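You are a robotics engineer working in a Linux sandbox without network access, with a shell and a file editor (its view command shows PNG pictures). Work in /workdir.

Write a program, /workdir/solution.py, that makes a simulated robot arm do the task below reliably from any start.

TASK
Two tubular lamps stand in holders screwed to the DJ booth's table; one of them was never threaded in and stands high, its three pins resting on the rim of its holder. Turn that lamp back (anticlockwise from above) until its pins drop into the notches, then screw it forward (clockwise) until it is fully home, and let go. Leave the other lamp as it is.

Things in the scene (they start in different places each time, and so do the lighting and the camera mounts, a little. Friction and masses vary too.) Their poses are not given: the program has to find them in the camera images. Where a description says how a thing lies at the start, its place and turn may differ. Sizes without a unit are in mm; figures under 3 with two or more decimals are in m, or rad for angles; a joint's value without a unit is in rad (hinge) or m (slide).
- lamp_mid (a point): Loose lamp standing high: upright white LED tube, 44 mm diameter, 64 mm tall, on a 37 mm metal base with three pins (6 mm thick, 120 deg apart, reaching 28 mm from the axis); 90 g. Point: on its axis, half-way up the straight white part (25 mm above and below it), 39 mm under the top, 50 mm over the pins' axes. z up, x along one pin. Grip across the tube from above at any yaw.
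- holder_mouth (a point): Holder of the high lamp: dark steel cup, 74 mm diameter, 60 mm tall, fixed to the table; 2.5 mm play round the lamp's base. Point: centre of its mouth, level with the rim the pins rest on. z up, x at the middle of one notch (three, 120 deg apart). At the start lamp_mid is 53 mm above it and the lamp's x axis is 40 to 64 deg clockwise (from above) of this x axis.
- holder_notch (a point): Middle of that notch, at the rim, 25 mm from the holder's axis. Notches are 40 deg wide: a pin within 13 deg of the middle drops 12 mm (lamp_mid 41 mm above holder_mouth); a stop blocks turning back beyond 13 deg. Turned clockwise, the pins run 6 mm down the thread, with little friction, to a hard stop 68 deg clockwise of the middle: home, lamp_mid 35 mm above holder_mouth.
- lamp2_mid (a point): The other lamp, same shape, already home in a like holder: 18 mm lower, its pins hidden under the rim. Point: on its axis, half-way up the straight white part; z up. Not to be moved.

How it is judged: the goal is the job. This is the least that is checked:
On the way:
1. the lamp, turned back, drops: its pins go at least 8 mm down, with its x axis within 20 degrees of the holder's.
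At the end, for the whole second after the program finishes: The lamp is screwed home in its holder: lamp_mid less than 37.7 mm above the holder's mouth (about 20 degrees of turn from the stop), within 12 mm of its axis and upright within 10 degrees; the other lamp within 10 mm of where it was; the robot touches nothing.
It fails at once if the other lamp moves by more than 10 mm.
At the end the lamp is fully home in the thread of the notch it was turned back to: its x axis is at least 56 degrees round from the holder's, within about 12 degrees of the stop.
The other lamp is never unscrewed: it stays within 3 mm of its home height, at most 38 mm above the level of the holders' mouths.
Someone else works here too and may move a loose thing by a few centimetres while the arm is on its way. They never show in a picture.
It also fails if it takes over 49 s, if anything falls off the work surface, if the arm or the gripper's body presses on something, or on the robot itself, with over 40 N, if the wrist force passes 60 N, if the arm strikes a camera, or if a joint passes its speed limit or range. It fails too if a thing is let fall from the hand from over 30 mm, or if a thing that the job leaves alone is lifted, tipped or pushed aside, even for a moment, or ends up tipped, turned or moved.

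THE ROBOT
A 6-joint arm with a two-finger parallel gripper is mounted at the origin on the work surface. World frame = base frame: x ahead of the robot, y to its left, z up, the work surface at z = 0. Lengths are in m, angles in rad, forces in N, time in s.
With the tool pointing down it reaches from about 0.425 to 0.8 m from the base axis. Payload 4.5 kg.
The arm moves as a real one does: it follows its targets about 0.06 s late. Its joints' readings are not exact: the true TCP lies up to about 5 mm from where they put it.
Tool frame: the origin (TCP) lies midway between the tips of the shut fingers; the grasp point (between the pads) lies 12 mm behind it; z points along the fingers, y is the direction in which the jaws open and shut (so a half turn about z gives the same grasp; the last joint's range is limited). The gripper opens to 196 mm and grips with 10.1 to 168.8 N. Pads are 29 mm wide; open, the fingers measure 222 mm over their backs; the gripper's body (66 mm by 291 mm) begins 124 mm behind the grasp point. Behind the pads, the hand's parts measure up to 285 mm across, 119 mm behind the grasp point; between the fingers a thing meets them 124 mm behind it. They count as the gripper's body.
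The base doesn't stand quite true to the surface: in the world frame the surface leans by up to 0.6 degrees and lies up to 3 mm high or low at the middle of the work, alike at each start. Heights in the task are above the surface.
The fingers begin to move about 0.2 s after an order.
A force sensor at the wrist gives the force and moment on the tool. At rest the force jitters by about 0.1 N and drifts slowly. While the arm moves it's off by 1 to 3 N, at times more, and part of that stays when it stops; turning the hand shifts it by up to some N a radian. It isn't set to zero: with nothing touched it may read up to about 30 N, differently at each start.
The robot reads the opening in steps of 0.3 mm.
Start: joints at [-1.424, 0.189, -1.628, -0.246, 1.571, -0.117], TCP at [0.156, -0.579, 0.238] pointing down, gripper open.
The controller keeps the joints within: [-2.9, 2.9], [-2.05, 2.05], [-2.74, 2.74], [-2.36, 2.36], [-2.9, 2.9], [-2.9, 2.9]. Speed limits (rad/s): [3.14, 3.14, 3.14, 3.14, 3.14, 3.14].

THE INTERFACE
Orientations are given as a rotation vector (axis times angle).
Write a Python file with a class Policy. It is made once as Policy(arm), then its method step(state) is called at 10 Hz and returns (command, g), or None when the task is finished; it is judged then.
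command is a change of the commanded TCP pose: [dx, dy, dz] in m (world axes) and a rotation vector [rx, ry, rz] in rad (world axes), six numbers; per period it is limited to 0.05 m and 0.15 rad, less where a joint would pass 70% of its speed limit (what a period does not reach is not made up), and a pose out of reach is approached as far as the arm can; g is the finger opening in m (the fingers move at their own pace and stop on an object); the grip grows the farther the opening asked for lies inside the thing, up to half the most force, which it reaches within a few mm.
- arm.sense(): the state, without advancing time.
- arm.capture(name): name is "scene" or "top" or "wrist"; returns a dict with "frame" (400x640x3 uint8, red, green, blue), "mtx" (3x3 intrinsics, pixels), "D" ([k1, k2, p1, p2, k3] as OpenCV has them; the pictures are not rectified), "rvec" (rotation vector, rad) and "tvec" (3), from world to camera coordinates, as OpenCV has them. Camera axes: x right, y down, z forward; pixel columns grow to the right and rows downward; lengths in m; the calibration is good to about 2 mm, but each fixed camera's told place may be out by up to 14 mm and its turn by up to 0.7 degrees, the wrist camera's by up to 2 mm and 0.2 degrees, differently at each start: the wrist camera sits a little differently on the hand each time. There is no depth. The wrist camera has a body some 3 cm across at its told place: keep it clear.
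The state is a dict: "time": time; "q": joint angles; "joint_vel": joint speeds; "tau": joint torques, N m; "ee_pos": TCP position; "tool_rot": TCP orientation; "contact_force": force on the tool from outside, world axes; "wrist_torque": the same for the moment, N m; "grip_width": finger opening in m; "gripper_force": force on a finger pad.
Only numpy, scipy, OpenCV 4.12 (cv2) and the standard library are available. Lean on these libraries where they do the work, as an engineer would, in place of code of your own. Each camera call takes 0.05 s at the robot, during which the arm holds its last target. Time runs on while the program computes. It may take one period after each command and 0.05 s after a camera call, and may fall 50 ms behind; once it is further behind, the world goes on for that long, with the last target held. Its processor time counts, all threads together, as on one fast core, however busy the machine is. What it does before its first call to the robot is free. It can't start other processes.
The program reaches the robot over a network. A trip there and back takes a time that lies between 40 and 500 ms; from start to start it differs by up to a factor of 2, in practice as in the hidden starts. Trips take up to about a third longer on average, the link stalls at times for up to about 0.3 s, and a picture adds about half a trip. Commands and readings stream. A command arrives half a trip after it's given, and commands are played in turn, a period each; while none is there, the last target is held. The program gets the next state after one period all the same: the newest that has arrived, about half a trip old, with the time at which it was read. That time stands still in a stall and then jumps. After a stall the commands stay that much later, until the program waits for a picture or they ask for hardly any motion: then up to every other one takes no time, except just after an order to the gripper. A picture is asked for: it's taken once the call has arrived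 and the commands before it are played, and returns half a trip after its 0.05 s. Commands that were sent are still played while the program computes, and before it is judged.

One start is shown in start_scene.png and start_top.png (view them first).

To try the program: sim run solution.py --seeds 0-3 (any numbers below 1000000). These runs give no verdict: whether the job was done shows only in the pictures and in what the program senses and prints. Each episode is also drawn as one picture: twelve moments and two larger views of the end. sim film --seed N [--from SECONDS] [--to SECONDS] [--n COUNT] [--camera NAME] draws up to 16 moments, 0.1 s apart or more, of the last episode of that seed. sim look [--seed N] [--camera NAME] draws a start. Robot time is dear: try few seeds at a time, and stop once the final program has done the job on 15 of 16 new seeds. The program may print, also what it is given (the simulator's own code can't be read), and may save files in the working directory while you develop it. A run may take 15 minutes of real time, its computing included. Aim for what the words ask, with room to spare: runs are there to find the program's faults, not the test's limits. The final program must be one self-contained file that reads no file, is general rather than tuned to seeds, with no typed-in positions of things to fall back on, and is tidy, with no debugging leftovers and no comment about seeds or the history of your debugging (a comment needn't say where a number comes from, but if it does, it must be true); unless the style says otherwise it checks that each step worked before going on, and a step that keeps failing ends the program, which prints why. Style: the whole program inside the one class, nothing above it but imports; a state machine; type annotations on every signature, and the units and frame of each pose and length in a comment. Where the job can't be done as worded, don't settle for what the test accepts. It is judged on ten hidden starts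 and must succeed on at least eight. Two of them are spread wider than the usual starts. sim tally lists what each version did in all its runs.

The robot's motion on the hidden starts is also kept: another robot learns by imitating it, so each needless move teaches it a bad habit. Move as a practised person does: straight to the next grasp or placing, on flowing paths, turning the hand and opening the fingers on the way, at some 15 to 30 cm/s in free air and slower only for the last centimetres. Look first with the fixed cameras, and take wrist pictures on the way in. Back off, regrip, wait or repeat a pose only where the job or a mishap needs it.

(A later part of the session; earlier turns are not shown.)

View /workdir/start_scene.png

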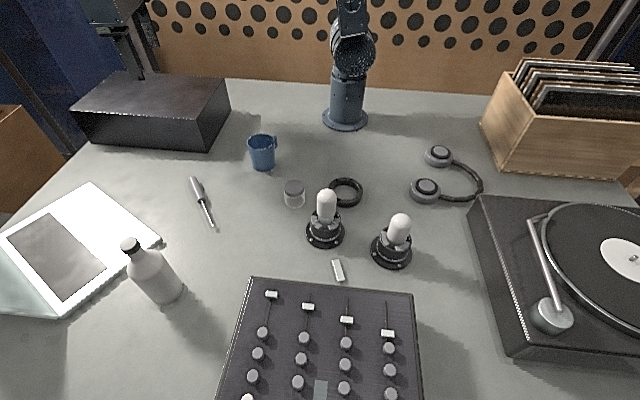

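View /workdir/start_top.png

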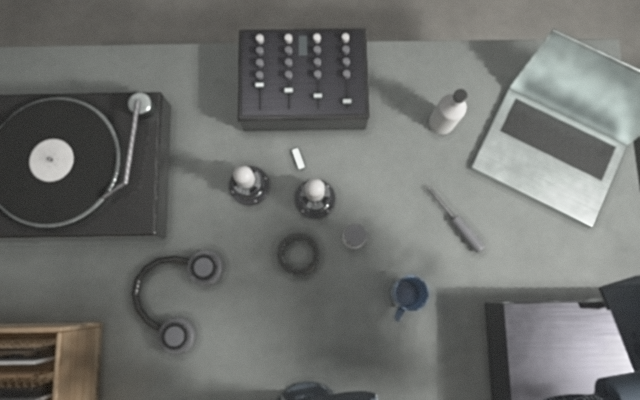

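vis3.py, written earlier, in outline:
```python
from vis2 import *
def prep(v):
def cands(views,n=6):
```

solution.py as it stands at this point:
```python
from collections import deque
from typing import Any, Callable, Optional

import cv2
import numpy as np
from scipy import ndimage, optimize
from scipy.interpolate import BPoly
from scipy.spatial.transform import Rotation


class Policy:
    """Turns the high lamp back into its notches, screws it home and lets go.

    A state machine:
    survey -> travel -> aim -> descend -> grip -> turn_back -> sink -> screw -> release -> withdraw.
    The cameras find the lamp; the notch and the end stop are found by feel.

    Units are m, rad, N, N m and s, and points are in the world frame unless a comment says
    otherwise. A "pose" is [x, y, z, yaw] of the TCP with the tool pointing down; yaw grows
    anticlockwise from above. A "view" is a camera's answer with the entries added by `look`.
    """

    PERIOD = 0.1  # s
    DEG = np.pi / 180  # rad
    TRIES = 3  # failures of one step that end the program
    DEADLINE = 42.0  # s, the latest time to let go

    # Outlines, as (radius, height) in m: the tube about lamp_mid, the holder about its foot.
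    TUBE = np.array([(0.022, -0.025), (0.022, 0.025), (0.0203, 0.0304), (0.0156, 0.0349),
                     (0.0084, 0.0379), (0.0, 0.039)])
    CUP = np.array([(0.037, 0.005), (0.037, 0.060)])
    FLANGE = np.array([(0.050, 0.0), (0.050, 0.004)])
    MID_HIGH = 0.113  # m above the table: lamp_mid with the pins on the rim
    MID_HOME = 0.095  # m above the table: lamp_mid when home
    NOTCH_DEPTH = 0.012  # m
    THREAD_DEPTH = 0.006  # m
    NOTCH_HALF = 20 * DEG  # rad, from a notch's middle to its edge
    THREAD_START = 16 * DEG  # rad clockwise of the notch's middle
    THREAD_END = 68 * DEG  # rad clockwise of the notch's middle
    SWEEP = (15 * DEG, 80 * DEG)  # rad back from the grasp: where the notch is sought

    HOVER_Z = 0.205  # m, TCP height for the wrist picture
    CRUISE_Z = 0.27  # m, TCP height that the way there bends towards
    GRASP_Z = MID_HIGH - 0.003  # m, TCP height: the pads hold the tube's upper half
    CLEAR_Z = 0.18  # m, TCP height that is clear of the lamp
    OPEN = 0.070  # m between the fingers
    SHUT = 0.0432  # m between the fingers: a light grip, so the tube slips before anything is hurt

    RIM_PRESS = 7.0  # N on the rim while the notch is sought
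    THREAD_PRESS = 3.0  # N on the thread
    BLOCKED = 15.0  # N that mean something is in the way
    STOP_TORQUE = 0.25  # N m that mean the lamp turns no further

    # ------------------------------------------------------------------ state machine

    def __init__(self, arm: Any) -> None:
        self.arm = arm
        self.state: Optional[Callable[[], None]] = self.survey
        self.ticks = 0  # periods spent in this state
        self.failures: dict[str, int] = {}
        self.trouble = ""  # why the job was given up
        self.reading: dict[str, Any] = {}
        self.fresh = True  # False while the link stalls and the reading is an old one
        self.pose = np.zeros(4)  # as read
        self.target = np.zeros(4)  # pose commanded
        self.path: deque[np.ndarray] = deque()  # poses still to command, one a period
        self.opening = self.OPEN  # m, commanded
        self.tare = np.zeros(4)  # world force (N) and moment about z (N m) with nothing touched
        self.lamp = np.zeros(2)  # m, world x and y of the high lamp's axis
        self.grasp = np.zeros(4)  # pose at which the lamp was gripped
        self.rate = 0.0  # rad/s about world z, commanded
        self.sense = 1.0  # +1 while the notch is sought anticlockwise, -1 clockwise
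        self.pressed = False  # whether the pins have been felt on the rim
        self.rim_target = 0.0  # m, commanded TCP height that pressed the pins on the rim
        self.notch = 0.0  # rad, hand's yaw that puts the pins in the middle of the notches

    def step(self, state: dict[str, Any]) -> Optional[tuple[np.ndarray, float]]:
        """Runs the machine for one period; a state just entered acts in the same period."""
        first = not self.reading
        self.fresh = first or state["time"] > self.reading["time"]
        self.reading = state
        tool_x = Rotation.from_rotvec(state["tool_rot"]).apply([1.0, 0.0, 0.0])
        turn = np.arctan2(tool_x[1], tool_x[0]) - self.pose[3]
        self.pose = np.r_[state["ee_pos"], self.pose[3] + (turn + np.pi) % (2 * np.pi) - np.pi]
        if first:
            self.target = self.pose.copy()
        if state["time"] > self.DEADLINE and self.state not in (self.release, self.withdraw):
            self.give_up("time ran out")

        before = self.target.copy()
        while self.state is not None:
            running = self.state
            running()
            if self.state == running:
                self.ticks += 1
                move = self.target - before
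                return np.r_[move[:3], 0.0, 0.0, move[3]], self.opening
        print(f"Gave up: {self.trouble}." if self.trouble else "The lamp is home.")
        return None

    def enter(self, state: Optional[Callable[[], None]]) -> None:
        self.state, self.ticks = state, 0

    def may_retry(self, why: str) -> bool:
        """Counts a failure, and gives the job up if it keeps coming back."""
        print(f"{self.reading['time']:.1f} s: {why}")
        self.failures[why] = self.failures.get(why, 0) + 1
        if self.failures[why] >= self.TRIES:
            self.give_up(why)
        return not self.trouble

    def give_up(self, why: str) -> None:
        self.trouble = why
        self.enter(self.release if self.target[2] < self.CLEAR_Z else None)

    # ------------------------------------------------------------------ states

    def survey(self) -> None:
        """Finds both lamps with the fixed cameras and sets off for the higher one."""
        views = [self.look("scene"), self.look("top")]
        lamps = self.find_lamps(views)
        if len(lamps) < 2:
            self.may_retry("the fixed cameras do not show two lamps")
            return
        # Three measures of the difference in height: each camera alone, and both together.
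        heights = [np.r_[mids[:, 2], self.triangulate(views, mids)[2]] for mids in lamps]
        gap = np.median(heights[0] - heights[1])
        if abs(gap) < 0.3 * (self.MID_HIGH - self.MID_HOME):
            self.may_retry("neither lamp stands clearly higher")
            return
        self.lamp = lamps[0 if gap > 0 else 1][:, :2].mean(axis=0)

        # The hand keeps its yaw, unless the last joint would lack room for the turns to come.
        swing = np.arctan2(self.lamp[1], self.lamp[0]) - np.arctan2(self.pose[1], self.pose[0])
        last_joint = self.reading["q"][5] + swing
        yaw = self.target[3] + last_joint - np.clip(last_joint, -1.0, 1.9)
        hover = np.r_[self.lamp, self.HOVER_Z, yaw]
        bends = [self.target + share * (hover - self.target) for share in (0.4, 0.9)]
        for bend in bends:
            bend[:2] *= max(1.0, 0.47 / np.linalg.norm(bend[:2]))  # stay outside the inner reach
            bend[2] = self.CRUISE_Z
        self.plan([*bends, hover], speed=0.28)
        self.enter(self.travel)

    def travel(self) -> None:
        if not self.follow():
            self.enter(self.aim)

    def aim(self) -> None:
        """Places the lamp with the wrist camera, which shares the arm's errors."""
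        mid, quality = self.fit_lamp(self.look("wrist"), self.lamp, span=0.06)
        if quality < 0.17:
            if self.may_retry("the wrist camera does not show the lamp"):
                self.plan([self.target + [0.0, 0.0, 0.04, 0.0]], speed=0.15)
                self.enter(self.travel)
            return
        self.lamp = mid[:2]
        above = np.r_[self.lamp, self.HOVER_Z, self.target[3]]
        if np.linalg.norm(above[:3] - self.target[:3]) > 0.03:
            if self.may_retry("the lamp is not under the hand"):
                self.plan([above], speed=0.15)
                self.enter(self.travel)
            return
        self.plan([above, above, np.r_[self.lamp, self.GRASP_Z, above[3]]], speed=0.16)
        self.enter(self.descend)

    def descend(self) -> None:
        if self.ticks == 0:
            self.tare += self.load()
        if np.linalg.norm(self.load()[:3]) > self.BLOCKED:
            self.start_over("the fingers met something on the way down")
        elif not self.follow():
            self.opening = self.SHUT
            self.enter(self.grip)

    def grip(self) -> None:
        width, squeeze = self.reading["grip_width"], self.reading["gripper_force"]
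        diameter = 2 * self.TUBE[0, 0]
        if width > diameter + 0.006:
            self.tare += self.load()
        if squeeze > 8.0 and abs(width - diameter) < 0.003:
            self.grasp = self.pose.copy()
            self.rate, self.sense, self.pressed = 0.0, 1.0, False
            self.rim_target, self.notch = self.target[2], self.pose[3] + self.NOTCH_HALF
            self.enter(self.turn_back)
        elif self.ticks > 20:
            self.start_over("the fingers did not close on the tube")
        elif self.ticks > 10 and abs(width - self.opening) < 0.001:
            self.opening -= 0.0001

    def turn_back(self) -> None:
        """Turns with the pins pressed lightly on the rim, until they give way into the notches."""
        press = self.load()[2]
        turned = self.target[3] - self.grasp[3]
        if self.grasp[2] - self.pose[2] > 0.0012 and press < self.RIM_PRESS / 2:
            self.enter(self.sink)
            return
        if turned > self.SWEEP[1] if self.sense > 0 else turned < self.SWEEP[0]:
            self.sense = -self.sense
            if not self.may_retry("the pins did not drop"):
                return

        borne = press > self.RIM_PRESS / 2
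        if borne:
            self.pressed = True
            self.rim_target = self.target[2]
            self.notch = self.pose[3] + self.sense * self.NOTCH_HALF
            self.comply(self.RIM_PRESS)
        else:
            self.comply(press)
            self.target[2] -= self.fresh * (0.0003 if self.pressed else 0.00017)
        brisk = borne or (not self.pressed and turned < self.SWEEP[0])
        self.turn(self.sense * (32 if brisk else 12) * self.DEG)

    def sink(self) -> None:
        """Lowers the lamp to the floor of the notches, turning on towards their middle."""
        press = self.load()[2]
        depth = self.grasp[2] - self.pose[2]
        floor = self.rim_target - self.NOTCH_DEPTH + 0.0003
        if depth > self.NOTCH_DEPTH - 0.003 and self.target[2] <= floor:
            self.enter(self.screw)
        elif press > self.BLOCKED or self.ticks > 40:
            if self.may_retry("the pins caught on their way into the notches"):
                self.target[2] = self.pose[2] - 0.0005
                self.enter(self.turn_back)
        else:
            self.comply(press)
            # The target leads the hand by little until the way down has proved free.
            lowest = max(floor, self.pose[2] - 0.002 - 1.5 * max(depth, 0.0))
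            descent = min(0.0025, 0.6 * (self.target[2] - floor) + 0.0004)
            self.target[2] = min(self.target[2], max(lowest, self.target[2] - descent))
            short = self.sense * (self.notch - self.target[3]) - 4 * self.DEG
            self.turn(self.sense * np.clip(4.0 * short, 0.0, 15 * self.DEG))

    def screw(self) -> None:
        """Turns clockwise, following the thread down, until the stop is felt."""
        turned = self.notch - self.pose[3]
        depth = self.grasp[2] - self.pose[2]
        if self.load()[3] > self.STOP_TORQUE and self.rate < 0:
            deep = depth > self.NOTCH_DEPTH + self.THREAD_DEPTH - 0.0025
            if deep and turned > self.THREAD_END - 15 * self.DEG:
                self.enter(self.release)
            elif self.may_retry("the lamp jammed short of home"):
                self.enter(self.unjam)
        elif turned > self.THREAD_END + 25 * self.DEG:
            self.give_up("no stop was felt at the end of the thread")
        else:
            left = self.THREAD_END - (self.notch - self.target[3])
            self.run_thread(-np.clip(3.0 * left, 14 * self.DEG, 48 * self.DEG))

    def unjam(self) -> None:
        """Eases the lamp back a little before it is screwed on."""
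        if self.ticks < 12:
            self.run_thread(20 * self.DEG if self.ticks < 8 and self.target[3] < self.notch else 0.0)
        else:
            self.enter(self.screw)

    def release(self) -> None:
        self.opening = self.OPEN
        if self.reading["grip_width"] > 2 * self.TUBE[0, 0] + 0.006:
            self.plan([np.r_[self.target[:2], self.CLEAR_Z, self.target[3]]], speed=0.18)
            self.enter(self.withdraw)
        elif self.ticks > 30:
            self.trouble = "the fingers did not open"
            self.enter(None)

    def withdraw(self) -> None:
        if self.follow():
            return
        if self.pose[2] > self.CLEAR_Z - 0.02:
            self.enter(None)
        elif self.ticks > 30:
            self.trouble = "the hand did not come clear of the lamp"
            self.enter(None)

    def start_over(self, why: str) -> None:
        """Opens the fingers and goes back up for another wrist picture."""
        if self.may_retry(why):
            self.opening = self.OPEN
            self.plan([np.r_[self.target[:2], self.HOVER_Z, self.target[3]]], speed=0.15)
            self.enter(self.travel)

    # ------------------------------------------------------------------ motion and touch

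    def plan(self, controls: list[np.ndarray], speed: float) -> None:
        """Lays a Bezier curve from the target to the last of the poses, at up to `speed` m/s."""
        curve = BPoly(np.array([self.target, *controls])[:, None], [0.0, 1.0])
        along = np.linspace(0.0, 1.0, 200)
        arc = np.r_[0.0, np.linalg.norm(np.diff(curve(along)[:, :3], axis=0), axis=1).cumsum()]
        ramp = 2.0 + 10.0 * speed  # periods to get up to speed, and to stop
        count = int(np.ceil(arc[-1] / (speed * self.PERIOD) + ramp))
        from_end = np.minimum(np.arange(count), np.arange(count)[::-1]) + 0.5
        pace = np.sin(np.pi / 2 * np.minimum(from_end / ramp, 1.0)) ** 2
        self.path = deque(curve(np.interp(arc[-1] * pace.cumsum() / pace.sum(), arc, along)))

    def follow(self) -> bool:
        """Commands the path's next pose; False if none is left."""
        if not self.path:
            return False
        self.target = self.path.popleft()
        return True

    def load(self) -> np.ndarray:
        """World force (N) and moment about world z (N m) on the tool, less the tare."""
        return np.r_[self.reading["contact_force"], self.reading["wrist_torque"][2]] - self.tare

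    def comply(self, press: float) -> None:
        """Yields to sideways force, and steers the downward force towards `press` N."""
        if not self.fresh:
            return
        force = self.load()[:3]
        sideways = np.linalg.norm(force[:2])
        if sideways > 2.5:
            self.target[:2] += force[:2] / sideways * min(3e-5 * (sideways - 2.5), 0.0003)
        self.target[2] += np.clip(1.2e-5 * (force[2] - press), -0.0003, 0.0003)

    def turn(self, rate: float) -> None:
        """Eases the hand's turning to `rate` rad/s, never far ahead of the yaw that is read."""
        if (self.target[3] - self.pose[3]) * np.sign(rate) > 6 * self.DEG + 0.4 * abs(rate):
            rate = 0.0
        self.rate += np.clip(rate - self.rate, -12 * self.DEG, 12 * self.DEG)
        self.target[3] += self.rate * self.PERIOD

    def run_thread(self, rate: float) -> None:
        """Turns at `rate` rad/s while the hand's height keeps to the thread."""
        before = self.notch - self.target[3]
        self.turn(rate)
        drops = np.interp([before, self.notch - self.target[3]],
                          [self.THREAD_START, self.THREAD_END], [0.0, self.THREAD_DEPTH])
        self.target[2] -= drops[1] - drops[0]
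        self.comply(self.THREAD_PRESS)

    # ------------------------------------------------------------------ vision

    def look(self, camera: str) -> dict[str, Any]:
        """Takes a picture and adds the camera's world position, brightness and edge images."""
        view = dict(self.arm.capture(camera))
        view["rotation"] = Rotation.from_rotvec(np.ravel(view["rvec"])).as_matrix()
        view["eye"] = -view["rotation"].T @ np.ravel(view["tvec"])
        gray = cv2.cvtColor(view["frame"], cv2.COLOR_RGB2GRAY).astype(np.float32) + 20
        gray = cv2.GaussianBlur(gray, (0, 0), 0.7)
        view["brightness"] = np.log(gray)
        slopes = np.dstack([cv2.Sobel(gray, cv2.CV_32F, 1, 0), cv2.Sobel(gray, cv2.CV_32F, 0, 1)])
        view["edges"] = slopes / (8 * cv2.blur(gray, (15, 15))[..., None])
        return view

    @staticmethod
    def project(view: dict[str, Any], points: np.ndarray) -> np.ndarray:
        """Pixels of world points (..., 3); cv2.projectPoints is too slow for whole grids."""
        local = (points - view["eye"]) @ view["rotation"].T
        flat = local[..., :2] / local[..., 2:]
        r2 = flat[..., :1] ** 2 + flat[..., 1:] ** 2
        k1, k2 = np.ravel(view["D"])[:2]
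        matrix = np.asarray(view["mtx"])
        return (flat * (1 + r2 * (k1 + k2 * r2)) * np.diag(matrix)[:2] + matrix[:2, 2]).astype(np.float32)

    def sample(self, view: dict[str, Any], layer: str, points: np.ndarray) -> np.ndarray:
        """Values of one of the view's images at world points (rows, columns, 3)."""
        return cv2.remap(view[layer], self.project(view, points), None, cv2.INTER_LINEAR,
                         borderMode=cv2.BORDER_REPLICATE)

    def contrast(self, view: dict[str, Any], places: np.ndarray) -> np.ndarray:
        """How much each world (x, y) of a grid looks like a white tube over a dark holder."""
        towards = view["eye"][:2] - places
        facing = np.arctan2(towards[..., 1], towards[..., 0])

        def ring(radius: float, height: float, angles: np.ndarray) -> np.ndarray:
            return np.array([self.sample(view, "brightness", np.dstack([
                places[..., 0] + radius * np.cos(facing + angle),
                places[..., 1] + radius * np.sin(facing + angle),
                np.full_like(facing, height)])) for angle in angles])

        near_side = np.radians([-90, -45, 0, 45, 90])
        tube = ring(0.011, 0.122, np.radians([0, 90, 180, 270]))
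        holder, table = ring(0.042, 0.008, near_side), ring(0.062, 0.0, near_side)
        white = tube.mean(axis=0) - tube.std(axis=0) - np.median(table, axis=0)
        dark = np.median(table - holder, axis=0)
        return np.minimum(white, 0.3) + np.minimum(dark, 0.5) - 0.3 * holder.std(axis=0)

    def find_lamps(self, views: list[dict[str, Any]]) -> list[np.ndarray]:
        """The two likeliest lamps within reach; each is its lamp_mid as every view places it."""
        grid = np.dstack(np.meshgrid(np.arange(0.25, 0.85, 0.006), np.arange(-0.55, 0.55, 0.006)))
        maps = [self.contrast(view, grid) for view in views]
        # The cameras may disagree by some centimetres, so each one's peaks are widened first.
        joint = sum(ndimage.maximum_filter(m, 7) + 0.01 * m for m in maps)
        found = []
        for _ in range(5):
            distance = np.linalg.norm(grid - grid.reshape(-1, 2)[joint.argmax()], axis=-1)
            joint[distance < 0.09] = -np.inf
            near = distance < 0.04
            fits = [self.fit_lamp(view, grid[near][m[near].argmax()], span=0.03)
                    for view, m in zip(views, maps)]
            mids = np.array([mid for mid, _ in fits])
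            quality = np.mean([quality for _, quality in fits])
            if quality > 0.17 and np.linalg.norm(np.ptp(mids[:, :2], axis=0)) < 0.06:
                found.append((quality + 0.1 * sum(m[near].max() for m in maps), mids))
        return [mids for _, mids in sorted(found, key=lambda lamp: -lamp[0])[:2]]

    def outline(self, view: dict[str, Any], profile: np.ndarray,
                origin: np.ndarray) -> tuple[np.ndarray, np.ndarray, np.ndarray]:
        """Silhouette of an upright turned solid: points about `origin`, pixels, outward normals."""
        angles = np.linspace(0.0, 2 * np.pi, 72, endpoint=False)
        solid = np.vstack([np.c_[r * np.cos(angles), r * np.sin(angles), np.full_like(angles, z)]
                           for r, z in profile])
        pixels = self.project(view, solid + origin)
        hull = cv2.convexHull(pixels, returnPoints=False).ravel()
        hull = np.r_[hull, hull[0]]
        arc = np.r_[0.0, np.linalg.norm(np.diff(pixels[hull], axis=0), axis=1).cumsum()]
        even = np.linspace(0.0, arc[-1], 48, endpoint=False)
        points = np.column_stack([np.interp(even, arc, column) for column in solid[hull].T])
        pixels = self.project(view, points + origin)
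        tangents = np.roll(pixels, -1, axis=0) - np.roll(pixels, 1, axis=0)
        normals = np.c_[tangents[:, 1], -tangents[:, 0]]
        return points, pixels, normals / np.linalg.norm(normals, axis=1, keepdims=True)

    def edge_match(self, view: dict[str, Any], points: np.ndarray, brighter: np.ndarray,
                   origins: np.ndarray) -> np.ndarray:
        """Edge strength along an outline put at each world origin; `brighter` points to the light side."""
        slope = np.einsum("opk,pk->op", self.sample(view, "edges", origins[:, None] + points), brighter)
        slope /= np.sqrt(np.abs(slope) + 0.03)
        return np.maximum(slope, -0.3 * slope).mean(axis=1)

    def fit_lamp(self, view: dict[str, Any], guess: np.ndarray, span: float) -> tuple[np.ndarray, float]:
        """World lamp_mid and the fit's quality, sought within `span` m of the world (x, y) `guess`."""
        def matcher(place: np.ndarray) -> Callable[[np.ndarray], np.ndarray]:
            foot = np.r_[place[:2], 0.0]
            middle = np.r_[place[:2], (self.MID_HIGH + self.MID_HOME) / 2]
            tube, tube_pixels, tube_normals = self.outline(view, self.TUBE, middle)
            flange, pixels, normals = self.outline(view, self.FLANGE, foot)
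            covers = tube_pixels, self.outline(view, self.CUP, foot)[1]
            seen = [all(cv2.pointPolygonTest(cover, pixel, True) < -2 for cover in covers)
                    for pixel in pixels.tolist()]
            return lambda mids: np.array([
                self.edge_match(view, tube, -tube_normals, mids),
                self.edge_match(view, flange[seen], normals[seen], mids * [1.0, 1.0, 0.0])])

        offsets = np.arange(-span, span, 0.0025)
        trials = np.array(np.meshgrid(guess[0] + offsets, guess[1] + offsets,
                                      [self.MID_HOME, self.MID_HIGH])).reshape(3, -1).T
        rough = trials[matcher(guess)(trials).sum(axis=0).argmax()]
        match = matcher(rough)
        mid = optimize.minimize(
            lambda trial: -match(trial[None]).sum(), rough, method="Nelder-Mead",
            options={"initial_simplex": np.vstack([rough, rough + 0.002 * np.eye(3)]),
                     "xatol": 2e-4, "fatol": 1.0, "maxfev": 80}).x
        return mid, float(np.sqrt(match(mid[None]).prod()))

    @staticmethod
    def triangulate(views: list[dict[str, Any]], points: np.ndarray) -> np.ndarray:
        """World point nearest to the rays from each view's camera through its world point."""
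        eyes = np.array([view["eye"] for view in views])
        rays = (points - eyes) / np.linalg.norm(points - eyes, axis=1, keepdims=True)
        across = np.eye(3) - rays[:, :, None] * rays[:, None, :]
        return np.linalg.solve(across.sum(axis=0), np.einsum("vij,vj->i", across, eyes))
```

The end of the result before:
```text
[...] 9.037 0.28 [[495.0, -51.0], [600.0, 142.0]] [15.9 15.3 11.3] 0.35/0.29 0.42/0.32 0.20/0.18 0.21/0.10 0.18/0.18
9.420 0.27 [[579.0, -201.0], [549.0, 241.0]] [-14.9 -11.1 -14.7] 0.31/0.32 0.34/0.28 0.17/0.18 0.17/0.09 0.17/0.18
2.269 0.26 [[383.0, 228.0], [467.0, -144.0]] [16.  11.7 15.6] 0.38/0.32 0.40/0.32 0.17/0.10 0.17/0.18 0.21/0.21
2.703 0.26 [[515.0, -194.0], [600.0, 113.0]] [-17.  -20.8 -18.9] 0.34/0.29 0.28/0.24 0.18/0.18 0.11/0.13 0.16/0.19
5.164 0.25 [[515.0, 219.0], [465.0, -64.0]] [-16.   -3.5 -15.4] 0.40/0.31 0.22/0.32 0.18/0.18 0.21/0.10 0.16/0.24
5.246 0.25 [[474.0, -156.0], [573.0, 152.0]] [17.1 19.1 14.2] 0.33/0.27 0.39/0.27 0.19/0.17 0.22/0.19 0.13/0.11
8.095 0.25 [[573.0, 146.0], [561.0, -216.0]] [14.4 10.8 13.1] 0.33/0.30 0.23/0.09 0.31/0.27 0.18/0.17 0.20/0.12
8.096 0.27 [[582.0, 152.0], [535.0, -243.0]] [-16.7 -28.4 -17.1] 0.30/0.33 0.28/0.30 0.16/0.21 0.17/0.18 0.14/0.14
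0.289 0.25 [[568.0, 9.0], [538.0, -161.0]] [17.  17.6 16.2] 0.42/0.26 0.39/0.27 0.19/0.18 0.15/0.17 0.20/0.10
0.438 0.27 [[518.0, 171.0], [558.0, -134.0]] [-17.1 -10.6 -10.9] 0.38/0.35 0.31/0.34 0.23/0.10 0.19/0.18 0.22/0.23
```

```bash
cd /workdir; cat > wrap.py <<'E'

import pickle, time
Base = Policy
class Policy(Base):
    def __init__(s, arm):
        super().__init__(arm); s.log=[]; s.pics={}; s.last=None
    def look(s,c):
        v=super().look(c); k=c if c not in s.pics else c+str(len(s.pics))
        s.pics[k]={a:b for a,b in v.items() if a in('frame','mtx','D','rvec','tvec')}; return v
    def fit_lamp(s,v,g,span):
        r=super().fit_lamp(v,g,span)
        if span>0.05: print('wrist',np.round(r[0]*1e3,1),'shift',np.round((r[0][:2]-g)*1e3,1),'q',round(r[1],2)); s.pics['fit']=r[0]
        return r
    def step(s,st):
        r=super().step(st)
        n=s.state.__name__ if s.state else 'end'
        s.log.append(dict(n=n,st=st,pose=s.pose.copy(),target=s.target.copy(),load=s.load(),grasp=s.grasp.copy(),notch=s.notch))
        if n!=s.last and n in('turn_back','sink','screw','release','withdraw','unjam'):
            print(f"{st['time']:.1f} {n} yaw {np.degrees(s.pose[3]-s.grasp[3]):.1f} cmd {np.degrees(s.target[3]-s.grasp[3]):.1f} notch {np.degrees(s.notch-s.grasp[3]):.1f} d {np.round((s.pose-s.grasp)[:3]*1e3,1)} load {np.round(s.load(),2)} gf {st['gripper_force']:.0f}")
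        s.last=n
        if r is None:
            m,q=Base.fit_lamp(s,s.look('scene'),s.lamp,0.04); s.look('wrist')
            print('final scene h',round(m[2]*1e3,1),round(q,2))
            s.pics['log']=s.log; f=f'data/r{time.time():.3f}.pkl'; print(f); pickle.dump(s.pics,open(f,'wb'))
        return r
E
cat > plot.py <<'E'
import pickle,sys,numpy as np
d=pickle.load(open(sys.argv[1],'rb'))
for l in d['log']:
    g=d['log'][-1]['grasp']
    print(f"{l['st']['time']:.2f} {l['n']:9s} z {(l['pose']-g)[2]*1e3:7.2f} zc {(l['target']-g)[2]*1e3:7.2f} y {np.degrees((l['pose']-g)[3]):6.1f} yc {np.degrees((l['target']-g)[3]):6.1f} xy {np.round((l['target']-g)[:2]*1e3,1)} F {np.round(l['load'],2)} w {l['st']['grip_width']*1e3:.1f}")
E
cat solution.py wrap.py > dev.py; sim run dev.py --seeds 0-2
```

```text
seed 0: ran (11.66 s, 0.11 s of it while the program computed)
  peaks (forces smoothed over 0.04 s; joint_speed as a share of its limit): {'wrist_N': 8.88, 'joint_speed': 0.27}
  printed:
    wrist [462.8 117.7 103.5] shift [-3.8  1.9] q 0.29
    5.2 turn_back yaw 0.0 cmd 1.2 notch 20.0 d [0. 0. 0.] load [-0.29  0.07  0.7   0.  ] gf 10
    6.5 sink yaw 32.4 cmd 35.1 notch 42.8 d [-0.  -0.1 -1.6] load [-0.16  0.01 -0.5  -0.02] gf 19
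    7.0 screw yaw 38.0 cmd 37.5 notch 42.8 d [ -0.2  -0.1 -11.8] load [-0.32 -0.04 -1.37 -0.03] gf 19
    8.7 release yaw -21.7 cmd -23.2 notch 42.8 d [  1.5  -0.1 -16.6] load [ 8.18 -0.37  0.74  0.4 ] gf 19
    9.1 withdraw yaw -23.2 cmd -23.2 notch 42.8 d [ -0.   -0.2 -18.2] load [0.34 0.11 0.18 0.01] gf 0
    The lamp is home.
    final scene h 94.6 0.33
    data/r1799222643.819.pkl
seed 1: ran (11.72 s, 0.13 s of it while the program computed)
  peaks (forces smoothed over 0.04 s; joint_speed as a share of its limit): {'wrist_N': 8.33, 'joint_speed': 0.27}
  printed:
    wrist [ 589.2 -228.6  108.1] shift [-1.2 -8.2] q 0.2
    4.6 turn_back yaw 0.0 cmd 1.2 notch 20.0 d [0. 0. 0.] load [-0.34 -0.02  0.07 -0.  ] gf 10
    6.3 sink yaw 44.1 cmd 47.9 notch 57.8 d [ 0.1 -0.2 -1.3] load [ 0.11  0.44  0.11 -0.06] gf 19
    6.9 screw yaw 52.7 cmd 52.4 notch 57.8 d [  0.5  -0.4 -12.1] load [-0.87  1.06  6.31 -0.07] gf 19
    8.9 release yaw -10.8 cmd -12.3 notch 57.8 d [  0.6  -0.3 -17.5] load [-0.44  1.38  5.26  0.45] gf 19
    9.3 withdraw yaw -12.4 cmd -12.3 notch 57.8 d [ -0.2   0.1 -18.7] load [-0.06 -0.04  0.27  0.02] gf 0
    The lamp is home.
    final scene h 96.6 0.27
    data/r1799222644.640.pkl
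seed 2: ran (13.05 s, 0.13 s of it while the program computed)
  peaks (forces smoothed over 0.04 s; joint_speed as a share of its limit): {'wrist_N': 11.55, 'joint_speed': 0.27}
  printed:
    wrist [607.6 212.5 102.8] shift [-12.   -3.1] q 0.29
    6.0 turn_back yaw 0.0 cmd 1.2 notch 20.0 d [0. 0. 0.] load [-0.36  0.18  0.96 -0.01] gf 18
    7.6 sink yaw 43.4 cmd 46.7 notch 54.6 d [-0.3 -0.1 -1.6] load [ 0.24  0.42 -0.51 -0.01] gf 19
    8.2 screw yaw 50.0 cmd 49.3 notch 54.6 d [  0.1  -0.  -12.1] load [-0.8   0.27  3.81 -0.04] gf 19
    10.1 release yaw -11.9 cmd -14.2 notch 54.6 d [  1.5  -0.  -16.7] load [9.02 0.77 3.34 0.5 ] gf 19
    10.5 withdraw yaw -14.2 cmd -14.2 notch 54.6 d [ -0.1  -0.4 -18.8] load [-0.57  0.05 -1.18  0.01] gf 0
    The lamp is home.
    final scene h 94.9 0.36
    data/r1799222645.567.pkl
seed 0 drawn, picture: /workdir/pics/film_23_0.png
seed 1 drawn, picture: /workdir/pics/film_23_1.png
seed 2 drawn, picture: /workdir/pics/film_23_2.png
3 run
```

```bash
cd /workdir; python3 plot.py data/r1799222643.819.pkl | tail -n +28; cat > unw.py <<'E'
import pickle,sys,glob,numpy as np,cv2
from solution import Policy
from vis3 import draw,FL
class A:
    def capture(s,c): return s.d[c]
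rows=[]
for f in sorted(glob.glob('data/r*.pkl'))[int(sys.argv[1]):][:8]:
    a=A(); a.d=d=pickle.load(open(f,'rb')); p=Policy(a); v=p.look('wrist'); m=d['fit']
    A_,R_=np.meshgrid(np.radians(np.arange(0,360,1/3)),np.linspace(0.04,0.018,190))
    P=np.dstack([m[0]+R_*np.cos(A_),m[1]+R_*np.sin(A_),np.full(A_.shape,0.061)])
    v['f']=v['frame'][...,::-1].copy(); im=cv2.remap(v['f'],p.project(v,P),None,cv2.INTER_CUBIC)
    im=cv2.normalize(im,None,0,255,cv2.NORM_MINMAX)
    prof=p.sample(v,'brightness',P)[70:120].mean(0); ph=np.degrees(np.angle(-(prof*np.exp(3j*A_[0])).sum()))/3%120
    l=d['log'][-1]; nt=np.degrees(l['notch']-l['grasp'][3]); rel=[x for x in d['log'] if x['n']=='release'][0]; stop=np.degrees(rel['pose'][3]-l['grasp'][3])
    for k in range(3):
        x=int((ph+120*k)%360*3); cv2.line(im,(x,0),(x,60),(0,255,0),1)
        x=int((ph-nt+120*k)%360*3); cv2.line(im,(x,0),(x,60),(0,0,255),1)
        x=int((ph-stop-68+120*k)%360*3); cv2.line(im,(x,0),(x,60),(255,0,0),1)
    rows.append(np.hstack([im,draw(v,m*[1,1,0],m,FL,50,190)]))
cv2.imwrite('m.png',np.vstack(rows))
E
python3 unw.py 0
```

View /workdir/m.png

View /workdir/pics/film_23_1.png

```text
3.02 travel    z  134.03 zc  123.09 y    0.0 yc    0.0 xy [ -9. -65.] F [  2.95   5.25 -10.1    0.07] w 69.9
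3.12 travel    z  129.49 zc  115.46 y    0.0 yc    0.0 xy [ -2.3 -39.8] F [  4.06   7.15 -11.53   0.07] w 69.9
3.22 travel    z  123.68 zc  106.65 y    0.0 yc    0.0 xy [  2.  -19.3] F [  3.33   6.13 -10.18   0.07] w 69.9
3.32 travel    z  116.16 zc   98.94 y    0.0 yc    0.0 xy [ 3.6 -7. ] F [  4.31   6.91 -12.49   0.07] w 69.9
3.42 travel    z  108.23 zc   95.00 y    0.0 yc    0.0 xy [ 3.8 -2.3] F [  3.5    9.3  -11.1    0.07] w 69.9
3.51 travel    z  101.09 zc   94.49 y    0.0 yc    0.0 xy [ 3.8 -1.8] F [  4.53  10.11 -13.3    0.07] w 69.9
3.62 descend   z   96.20 zc   94.48 y    0.0 yc    0.0 xy [ 3.1 -1.5] F [0. 0. 0. 0.] w 69.9
3.84 descend   z   95.28 zc   89.95 y   -0.0 yc    0.0 xy [ 0.9 -0.4] F [ 0.22 -1.16  2.01  0.  ] w 69.9
3.94 descend   z   94.35 zc   78.09 y   -0.0 yc    0.0 xy [ 0.3 -0.1] F [ 0.49 -1.03  2.72  0.  ] w 69.9
4.04 descend   z   89.65 zc   63.00 y   -0.0 yc    0.0 xy [0.  0.1] F [-0.66 -0.73  4.59  0.01] w 69.9
4.14 descend   z   78.62 zc   47.89 y   -0.0 yc    0.0 xy [-0.   0.1] F [-0.14 -1.85  2.69  0.01] w 69.9
4.23 descend   z   64.86 zc   32.78 y   -0.0 yc    0.0 xy [-0.1  0.1] F [-0.12 -1.83  2.2   0.  ] w 69.9
4.33 descend   z   49.54 zc   17.69 y   -0.0 yc    0.0 xy [-0.1  0.1] F [-0.45 -1.01  1.8   0.01] w 69.9
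4.43 descend   z   34.41 zc    5.80 y   -0.0 yc    0.0 xy [-0.1  0.1] F [-0.47 -0.84  1.82  0.01] w 69.9
4.54 descend   z   18.32 zc    0.20 y   -0.0 yc    0.0 xy [-0.1  0.1] F [ 0.52 -0.23  0.33  0.01] w 69.9
4.64 descend   z    6.55 zc   -0.51 y   -0.0 yc    0.0 xy [-0.1  0.1] F [ 0.57 -1.04 -0.46  0.  ] w 69.9
4.74 grip      z    0.79 zc   -0.51 y   -0.0 yc    0.0 xy [-0.1  0.1] F [0. 0. 0. 0.] w 69.9
4.84 grip      z    0.01 zc   -0.51 y   -0.0 yc    0.0 xy [-0.1  0.1] F [0. 0. 0. 0.] w 69.9
4.93 grip      z    0.09 zc   -0.51 y   -0.0 yc    0.0 xy [-0.1  0.1] F [0. 0. 0. 0.] w 69.9
5.04 grip      z    0.09 zc   -0.51 y   -0.0 yc    0.0 xy [-0.1  0.1] F [0. 0. 0. 0.] w 63.9
5.13 grip      z    0.11 zc   -0.51 y   -0.0 yc    0.0 xy [-0.1  0.1] F [ 0.11  0.3   0.28 -0.  ] w 48.1
5.24 turn_back z    0.00 zc   -0.68 y    0.0 yc    1.2 xy [-0.1  0.1] F [-0.29  0.07  0.7   0.  ] w 43.8
5.34 turn_back z   -0.03 zc   -0.85 y    0.1 yc    3.6 xy [-0.1  0.1] F [-0.26  0.26  1.89 -0.03] w 43.5
5.44 turn_back z   -0.04 zc   -1.02 y    1.3 yc    6.8 xy [-0.1  0.1] F [-0.34  0.29  2.57 -0.02] w 43.5
5.54 turn_back z   -0.05 zc   -1.19 y    3.7 yc   10.0 xy [-0.1  0.1] F [-0.15  0.5   2.81 -0.03] w 43.5
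5.64 turn_back z   -0.07 zc   -1.23 y    6.8 yc   13.2 xy [-0.1  0.1] F [-0.71  0.58  3.53 -0.02] w 43.5
5.73 turn_back z   -0.09 zc   -1.25 y    9.7 yc   16.4 xy [-0.1  0.1] F [ 0.19  0.26  5.05 -0.04] w 43.5
5.84 turn_back z   -0.10 zc   -1.29 y   13.2 yc   19.6 xy [-0.1  0.1] F [ 0.07  0.32  4.06 -0.04] w 43.5
5.94 turn_back z   -0.10 zc   -1.32 y   16.4 yc   22.8 xy [-0.1  0.1] F [ 0.12  0.53  4.49 -0.04] w 43.5
6.04 turn_back z   -0.11 zc   -1.34 y   19.6 yc   26.0 xy [-0.1  0.1] F [-0.19  0.45  4.74 -0.04] w 43.5
6.14 turn_back z   -0.13 zc   -1.37 y   22.8 yc   29.2 xy [-0.1  0.1] F [-0.81  0.51  4.61 -0.04] w 43.5
6.23 turn_back z   -0.30 zc   -1.67 y   25.8 yc   31.2 xy [-0.1  0.1] F [-0.64 -0.4   2.78 -0.02] w 43.5
6.34 turn_back z   -0.70 zc   -1.97 y   29.1 yc   32.4 xy [-0.1  0.1] F [ 0.03  0.23  0.46 -0.  ] w 43.5
6.44 turn_back z   -1.17 zc   -2.27 y   31.1 yc   33.6 xy [-0.1  0.1] F [-0.03  0.41 -0.6  -0.  ] w 43.5
6.54 sink      z   -1.58 zc   -4.77 y   32.4 yc   35.1 xy [-0.1  0.1] F [-0.16  0.01 -0.5  -0.02] w 43.5
6.64 sink      z   -2.12 zc   -7.27 y   33.7 yc   36.6 xy [-0.1  0.1] F [ 0.17  0.22  0.14 -0.02] w 43.5
6.74 sink      z   -4.46 zc   -9.77 y   35.1 yc   37.5 xy [-0.1  0.1] F [-0.42  0.13 -0.74 -0.03] w 43.5
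6.83 sink      z   -6.93 zc  -12.14 y   36.5 yc   38.0 xy [-0.1  0.1] F [-0.15 -0.03 -0.94 -0.02] w 43.5
6.94 sink      z   -9.60 zc  -13.04 y   37.5 yc   38.3 xy [-0.1  0.1] F [-0.32  0.25 -0.75 -0.03] w 43.5
7.04 screw     z  -11.81 zc  -13.10 y   38.0 yc   37.5 xy [-0.1  0.1] F [-0.32 -0.04 -1.37 -0.03] w 43.5
7.14 screw     z  -12.11 zc  -13.08 y   38.2 yc   35.4 xy [-0.1  0.1] F [-1.13  0.26  4.75 -0.02] w 43.5
7.24 screw     z  -12.11 zc  -13.06 y   37.3 yc   32.1 xy [-0.1  0.1] F [-0.06  0.22  3.92 -0.  ] w 43.5
7.34 screw     z  -12.11 zc  -13.05 y   35.2 yc   27.6 xy [-0.1  0.1] F [ 0.3  -0.54  4.39  0.01] w 43.5
7.44 screw     z  -12.11 zc  -13.50 y   31.9 yc   22.8 xy [-0.1  0.1] F [-0.47  0.28  3.97  0.  ] w 43.5
7.54 screw     z  -12.13 zc  -14.03 y   27.5 yc   18.0 xy [-0.1  0.1] F [-0.05  0.28  4.75  0.01] w 43.5
7.64 screw     z  -12.24 zc  -14.55 y   22.8 yc   13.2 xy [-0.1  0.1] F [-0.27 -0.07  5.92 -0.  ] w 43.5
7.74 screw     z  -12.64 zc  -15.04 y   18.0 yc    8.4 xy [-0.1  0.1] F [-0.59 -0.22  7.94 -0.  ] w 43.5
7.84 screw     z  -13.07 zc  -15.55 y   13.2 yc    3.6 xy [-0.1  0.1] F [ 0.59  0.59  6.81 -0.02] w 43.5
7.94 screw     z  -13.62 zc  -16.06 y    8.4 yc   -1.2 xy [-0.1  0.1] F [ 0.14  0.58  6.62 -0.02] w 43.5
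8.04 screw     z  -14.16 zc  -16.58 y    3.6 yc   -6.0 xy [-0.1  0.1] F [ 0.53  0.62  5.76 -0.01] w 43.5
8.14 screw     z  -14.71 zc  -17.11 y   -1.2 yc  -10.8 xy [-0.1  0.1] F [ 0.33  0.32  5.3  -0.01] w 43.5
8.24 screw     z  -15.33 zc  -17.58 y   -6.0 yc  -15.1 xy [-0.1  0.1] F [ 1.08  0.51  5.28 -0.01] w 43.5
8.34 screw     z  -15.87 zc  -17.90 y  -10.8 yc  -18.2 xy [-0.1  0.1] F [ 0.59 -0.11  6.02 -0.01] w 43.5
8.44 screw     z  -16.32 zc  -18.12 y  -15.0 yc  -20.3 xy [-0.1  0.1] F [ 0.59  0.08  5.2  -0.01] w 43.5
8.54 screw     z  -16.55 zc  -18.28 y  -18.1 yc  -21.8 xy [-0.1  0.1] F [3.27 0.28 3.55 0.05] w 43.5
8.64 screw     z  -16.56 zc  -18.46 y  -20.2 yc  -23.2 xy [0.  0.1] F [ 5.43 -1.47  1.89  0.11] w 43.5
8.74 release   z  -16.60 zc  -18.46 y  -21.7 yc  -23.2 xy [0.  0.1] F [ 8.18 -0.37  0.74  0.4 ] w 43.5
8.84 release   z  -16.61 zc  -18.46 y  -22.9 yc  -23.2 xy [0.  0.1] F [8.76 0.77 0.63 0.42] w 43.5
8.94 release   z  -16.62 zc  -18.46 y  -23.1 yc  -23.2 xy [0.  0.1] F [9.17 0.41 0.12 0.41] w 43.5
9.04 release   z  -17.46 zc  -18.46 y  -23.2 yc  -23.2 xy [0.  0.1] F [ 0.03 -0.16  0.15  0.01] w 49.8
9.14 withdraw  z  -18.19 zc  -17.74 y  -23.2 yc  -23.2 xy [0.  0.1] F [0.34 0.11 0.18 0.01] w 66.1
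9.24 withdraw  z  -18.29 zc  -12.04 y  -23.2 yc  -23.2 xy [0.  0.1] F [0.55 0.11 0.45 0.01] w 69.6
9.34 withdraw  z  -18.42 zc    0.43 y  -23.2 yc  -23.2 xy [0.  0.1] F [ 0.61  0.25 -2.02  0.01] w 69.9
9.43 withdraw  z  -13.34 zc   17.07 y  -23.2 yc  -23.2 xy [0.  0.1] F [ 0.41  0.5  -1.62  0.  ] w 69.9
9.54 withdraw  z   -1.38 zc   33.97 y  -23.2 yc  -23.2 xy [0.  0.1] F [0.73 0.01 3.47 0.  ] w 69.9
9.64 withdraw  z    5.47 zc   50.61 y  -23.2 yc  -23.2 xy [0.  0.1] F [ 1.07 -0.97 -2.79  0.01] w 69.9
9.74 withdraw  z   21.92 zc   63.08 y  -23.2 yc  -23.2 xy [0.  0.1] F [0.71 0.07 0.14 0.01] w 69.9
9.84 withdraw  z   39.20 zc   68.78 y  -23.2 yc  -23.2 xy [0.  0.1] F [0.6  0.42 0.81 0.01] w 69.9
9.93 withdraw  z   53.57 zc   69.49 y  -23.2 yc  -23.2 xy [0.  0.1] F [-0.05  0.57  0.69  0.01] w 69.9
10.04 end       z   65.11 zc   69.49 y  -23.2 yc  -23.2 xy [0.  0.1] F [0.61 0.75 1.35 0.01] w 69.9
```

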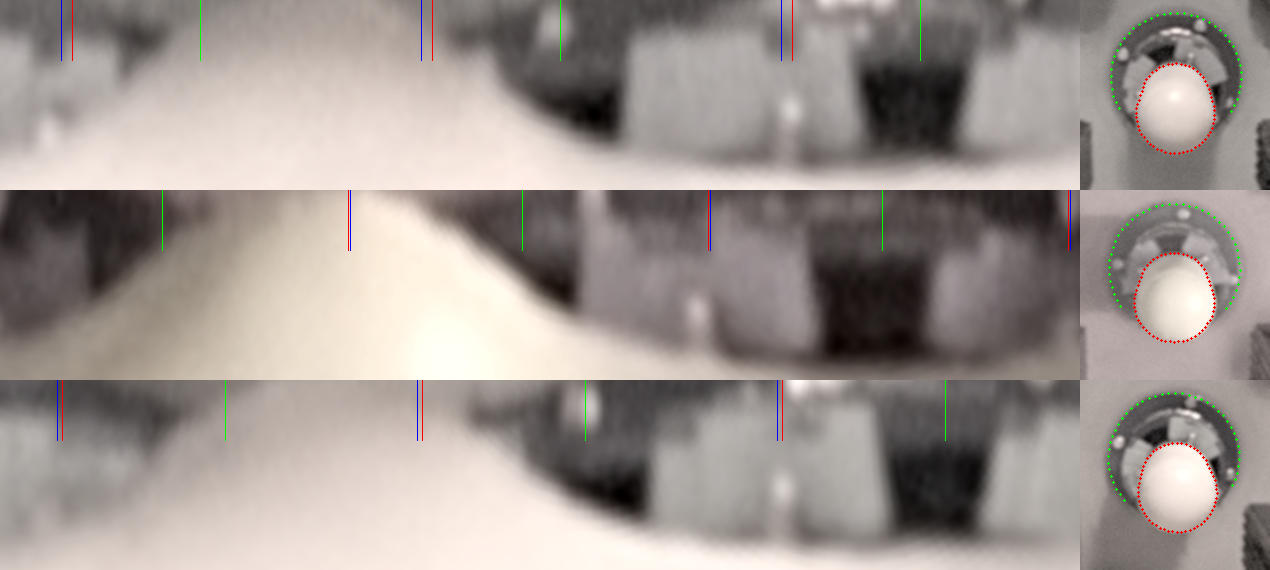

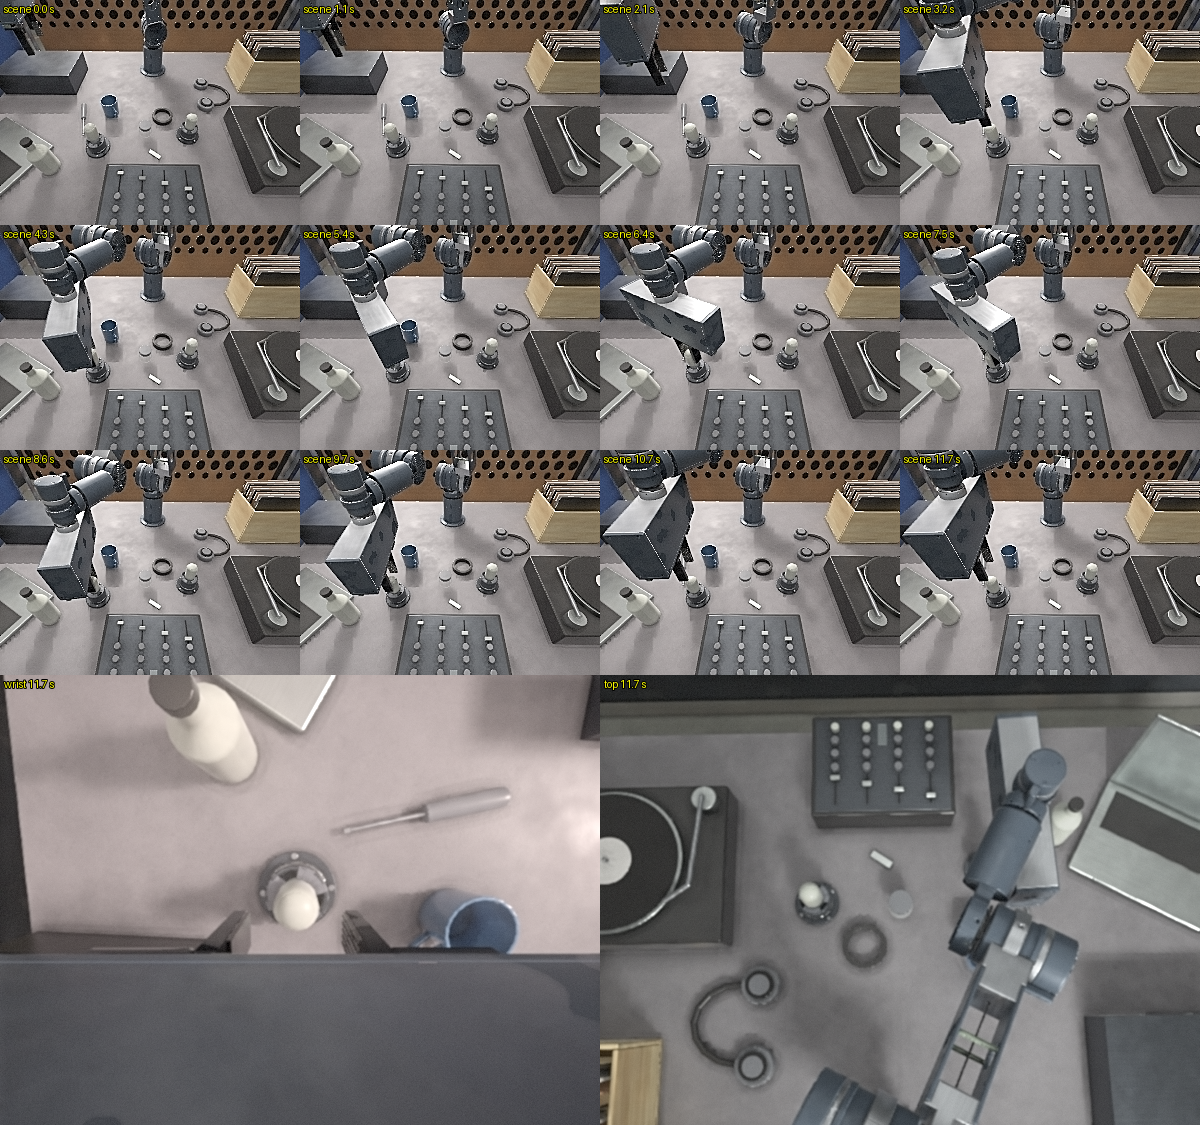

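```bash
cd /workdir; cat > q.py <<'E'
import pickle,glob,numpy as np
from solution import Policy
class A:
    def capture(s,c): return s.d[c]
for f in sorted(glob.glob('data/r*.pkl')):
    a=A(); a.d=d=pickle.load(open(f,'rb')); p=Policy(a); v=p.look('wrist'); m=d['fit']
    print(round(p.fit_lamp(v,m[:2],0.06)[1],2),[round(p.fit_lamp(v,m[:2]+o,0.06)[1],2) for o in ([.13,0],[-.13,0],[0,-.13],[.1,-.1],[-.1,-.1],[0,.1])], [np.round((p.fit_lamp(v,m[:2]+o,0.06)[0]-m)*1e3,1).tolist() for o in ([.04,0],[-.03,0.03],[0,-.05])])
E
python3 q.py
python3 - <<'E'
s=open('/workdir/solution.py').read()
s=s.replace("""    STOP_TORQUE = 0.25  # N m that mean the lamp turns no further
""","""    STOP_TORQUE = 0.2  # N m that mean the lamp turns no further
""")
s=s.replace("""    NOTCH_DEPTH =""","""    PIN_REACH = 0.025  # m from the axis, where the pins bear
    NOTCH_DEPTH =""")
s=s.replace("THREAD_START = 16","THREAD_START = 18")
s=s.replace("""        if self.load()[3] > self.STOP_TORQUE and self.rate < 0:
""","""        # Off centre, one pin meets its stop early and pushes sideways: that moment does not count.
        load = self.load()
        couple = load[3] - self.PIN_REACH * np.linalg.norm(load[:2])
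        if couple > self.STOP_TORQUE and self.rate < 0:
""")
s=s.replace("""        if sideways > 2.5:
            self.target[:2] += force[:2] / sideways * min(3e-5 * (sideways - 2.5), 0.0003)""","""        if sideways > 2.0:
            self.target[:2] += force[:2] / sideways * min(5e-5 * (sideways - 2.0), 0.0005)""")
s=s.replace("SHUT = 0.0432","SHUT = 0.0431")
s=s.replace("""        elif not self.follow():
            self.opening = self.SHUT
            self.enter(self.grip)
""","""        elif not self.follow():
            self.enter(self.grip)
        elif not self.path:
            self.opening = self.SHUT
""")
open('/workdir/solution.py','w').write(s)
E
cat solution.py wrap.py > dev.py; sim run dev.py --seeds 14,15,20,21 | grep -v drawn
```

```text
0.29 [0.06, 0.1, 0.18, 0.07, 0.12, 0.07] [[-0.0, -0.0, 0.2], [-0.0, -0.0, 0.2], [-0.0, -0.0, 0.2]]
0.2 [0.08, 0.06, 0.06, 0.05, 0.05, 0.07] [[0.1, -0.0, 0.2], [0.1, -0.0, 0.2], [0.0, -0.1, -0.1]]
0.29 [0.07, 0.09, 0.06, 0.1, 0.08, 0.07] [[-0.0, -0.0, -0.7], [-0.0, -0.0, -0.7], [-0.0, -0.0, -0.7]]
seed 14: ran (11.17 s, 0.11 s of it while the program computed)
  peaks (forces smoothed over 0.04 s; joint_speed as a share of its limit): {'wrist_N': 9.09, 'joint_speed': 0.27}
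  printed:
    wrist [ 531.4 -250.8  105.7] shift [-3.9 -7.3] q 0.25
    4.4 turn_back yaw 0.0 cmd 1.2 notch 20.0 d [0. 0. 0.] load [ 0.    0.47  0.31 -0.  ] gf 21
    5.9 sink yaw 36.5 cmd 39.5 notch 47.7 d [-0.  -0.2 -1.4] load [ 0.73  0.46 -0.   -0.04] gf 21
    6.5 screw yaw 43.0 cmd 42.3 notch 47.7 d [  0.2  -0.4 -12.2] load [-0.8   0.85  6.26 -0.07] gf 21
    8.3 release yaw -18.1 cmd -19.8 notch 47.7 d [  1.3   0.1 -17.4] load [7.57 1.38 2.49 0.6 ] gf 21
    8.7 withdraw yaw -19.8 cmd -19.8 notch 47.7 d [ -0.2   0.1 -19. ] load [ 0.22  0.18 -0.05  0.03] gf 0
    The lamp is home.
    final scene h 97.0 0.25
    data/r1799222716.068.pkl
seed 15: ran (13.52 s, 0.14 s of it while the program computed)
  peaks (forces smoothed over 0.04 s; joint_speed as a share of its limit): {'wrist_N': 11.64, 'joint_speed': 0.27}
  printed:
    wrist [570.4 145.2 101.9] shift [-2.2 -0.3] q 0.25
    5.6 turn_back yaw 0.0 cmd 1.2 notch 20.0 d [0. 0. 0.] load [-0.04  0.05  0.68 -0.  ] gf 21
    7.3 sink yaw 39.9 cmd 51.2 notch 53.5 d [-0.2 -0.1 -1.3] load [-0.17 -0.05 -1.07  0.02] gf 21
    8.1 screw yaw 51.2 cmd 50.0 notch 53.5 d [-0.2 -0.1 -9.6] load [-0.27  0.46 -0.36  0.03] gf 21
    10.4 release yaw -16.8 cmd -20.7 notch 53.5 d [  0.4  -0.2 -17.6] load [-1.81  0.38  4.18  0.76] gf 21
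    10.9 withdraw yaw -20.8 cmd -20.7 notch 53.5 d [ -0.7  -0.4 -18.8] load [-0.12  0.02 -0.74  0.01] gf 0
    The lamp is home.
    final scene h 94.5 0.36
    data/r1799222719.288.pkl
seed 20: ran (19.57 s, 0.17 s of it while the program computed)
  peaks (forces smoothed over 0.04 s; joint_speed as a share of its limit): {'wrist_N': 6.94, 'joint_speed': 0.25}
  printed:
    wrist [335.8  35.7  80.3] shift [-4.1  9.1] q 0.17
    6.7 s: the fingers did not close on the tube
    wrist [335.9  35.3  92.3] shift [ 0.2 -0.4] q 0.17
    7.7 s: the wrist camera does not show the lamp
    wrist [335.5  35.4  70.6] shift [-0.2 -0.3] q 0.21
    8.5 s: the lamp is not under the hand
    wrist [336.1  35.5  91.8] shift [0.5 0. ] q 0.17
    12.6 s: the fingers did not close on the tube
    wrist [335.8  35.2  93.6] shift [-0.3 -0.3] q 0.17
    16.8 s: the fingers did not close on the tube
    16.8 release yaw -74.9 cmd -74.9 notch 0.0 d [335.8  35.  110.4] load [ 0.34 -0.15  0.05  0.  ] gf 0
    17.2 withdraw yaw -74.9 cmd -74.9 notch 0.0 d [335.8  35.  110.4] load [ 0.33 -0.2   0.04  0.  ] gf 0
    Gave up: the fingers did not close on the tube.
    final scene h 109.2 0.23
    data/r1799222727.814.pkl
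seed 21: ran (11.92 s, 0.14 s of it while the program computed)
  peaks (forces smoothed over 0.04 s; joint_speed as a share of its limit): {'wrist_N': 11.81, 'joint_speed': 0.27}
  printed:
    wrist [581.3 117.6  95.4] shift [-9.9 -3.5] q 0.26
    5.4 turn_back yaw 0.0 cmd 1.2 notch 20.0 d [0. 0. 0.] load [-0.06  0.13  1.05 -0.  ] gf 14
    6.7 sink yaw 31.2 cmd 33.9 notch 41.7 d [-0.1 -0.  -1.6] load [ 0.85  0.65  0.47 -0.05] gf 21
    7.2 screw yaw 36.8 cmd 36.3 notch 41.7 d [ -0.4  -0.1 -12.1] load [ 0.04  0.66  3.67 -0.11] gf 21
    9.1 release yaw -25.4 cmd -27.1 notch 41.7 d [  1.5  -0.3 -16.7] load [ 8.89 -0.3   3.22  0.5 ] gf 21
    9.5 withdraw yaw -27.1 cmd -27.1 notch 41.7 d [ -0.3  -0.4 -18.8] load [-0.06 -0.17  0.08  0.02] gf 0
    The lamp is home.
    final scene h 101.0 0.32
    data/r1799222718.774.pkl
4 run
```

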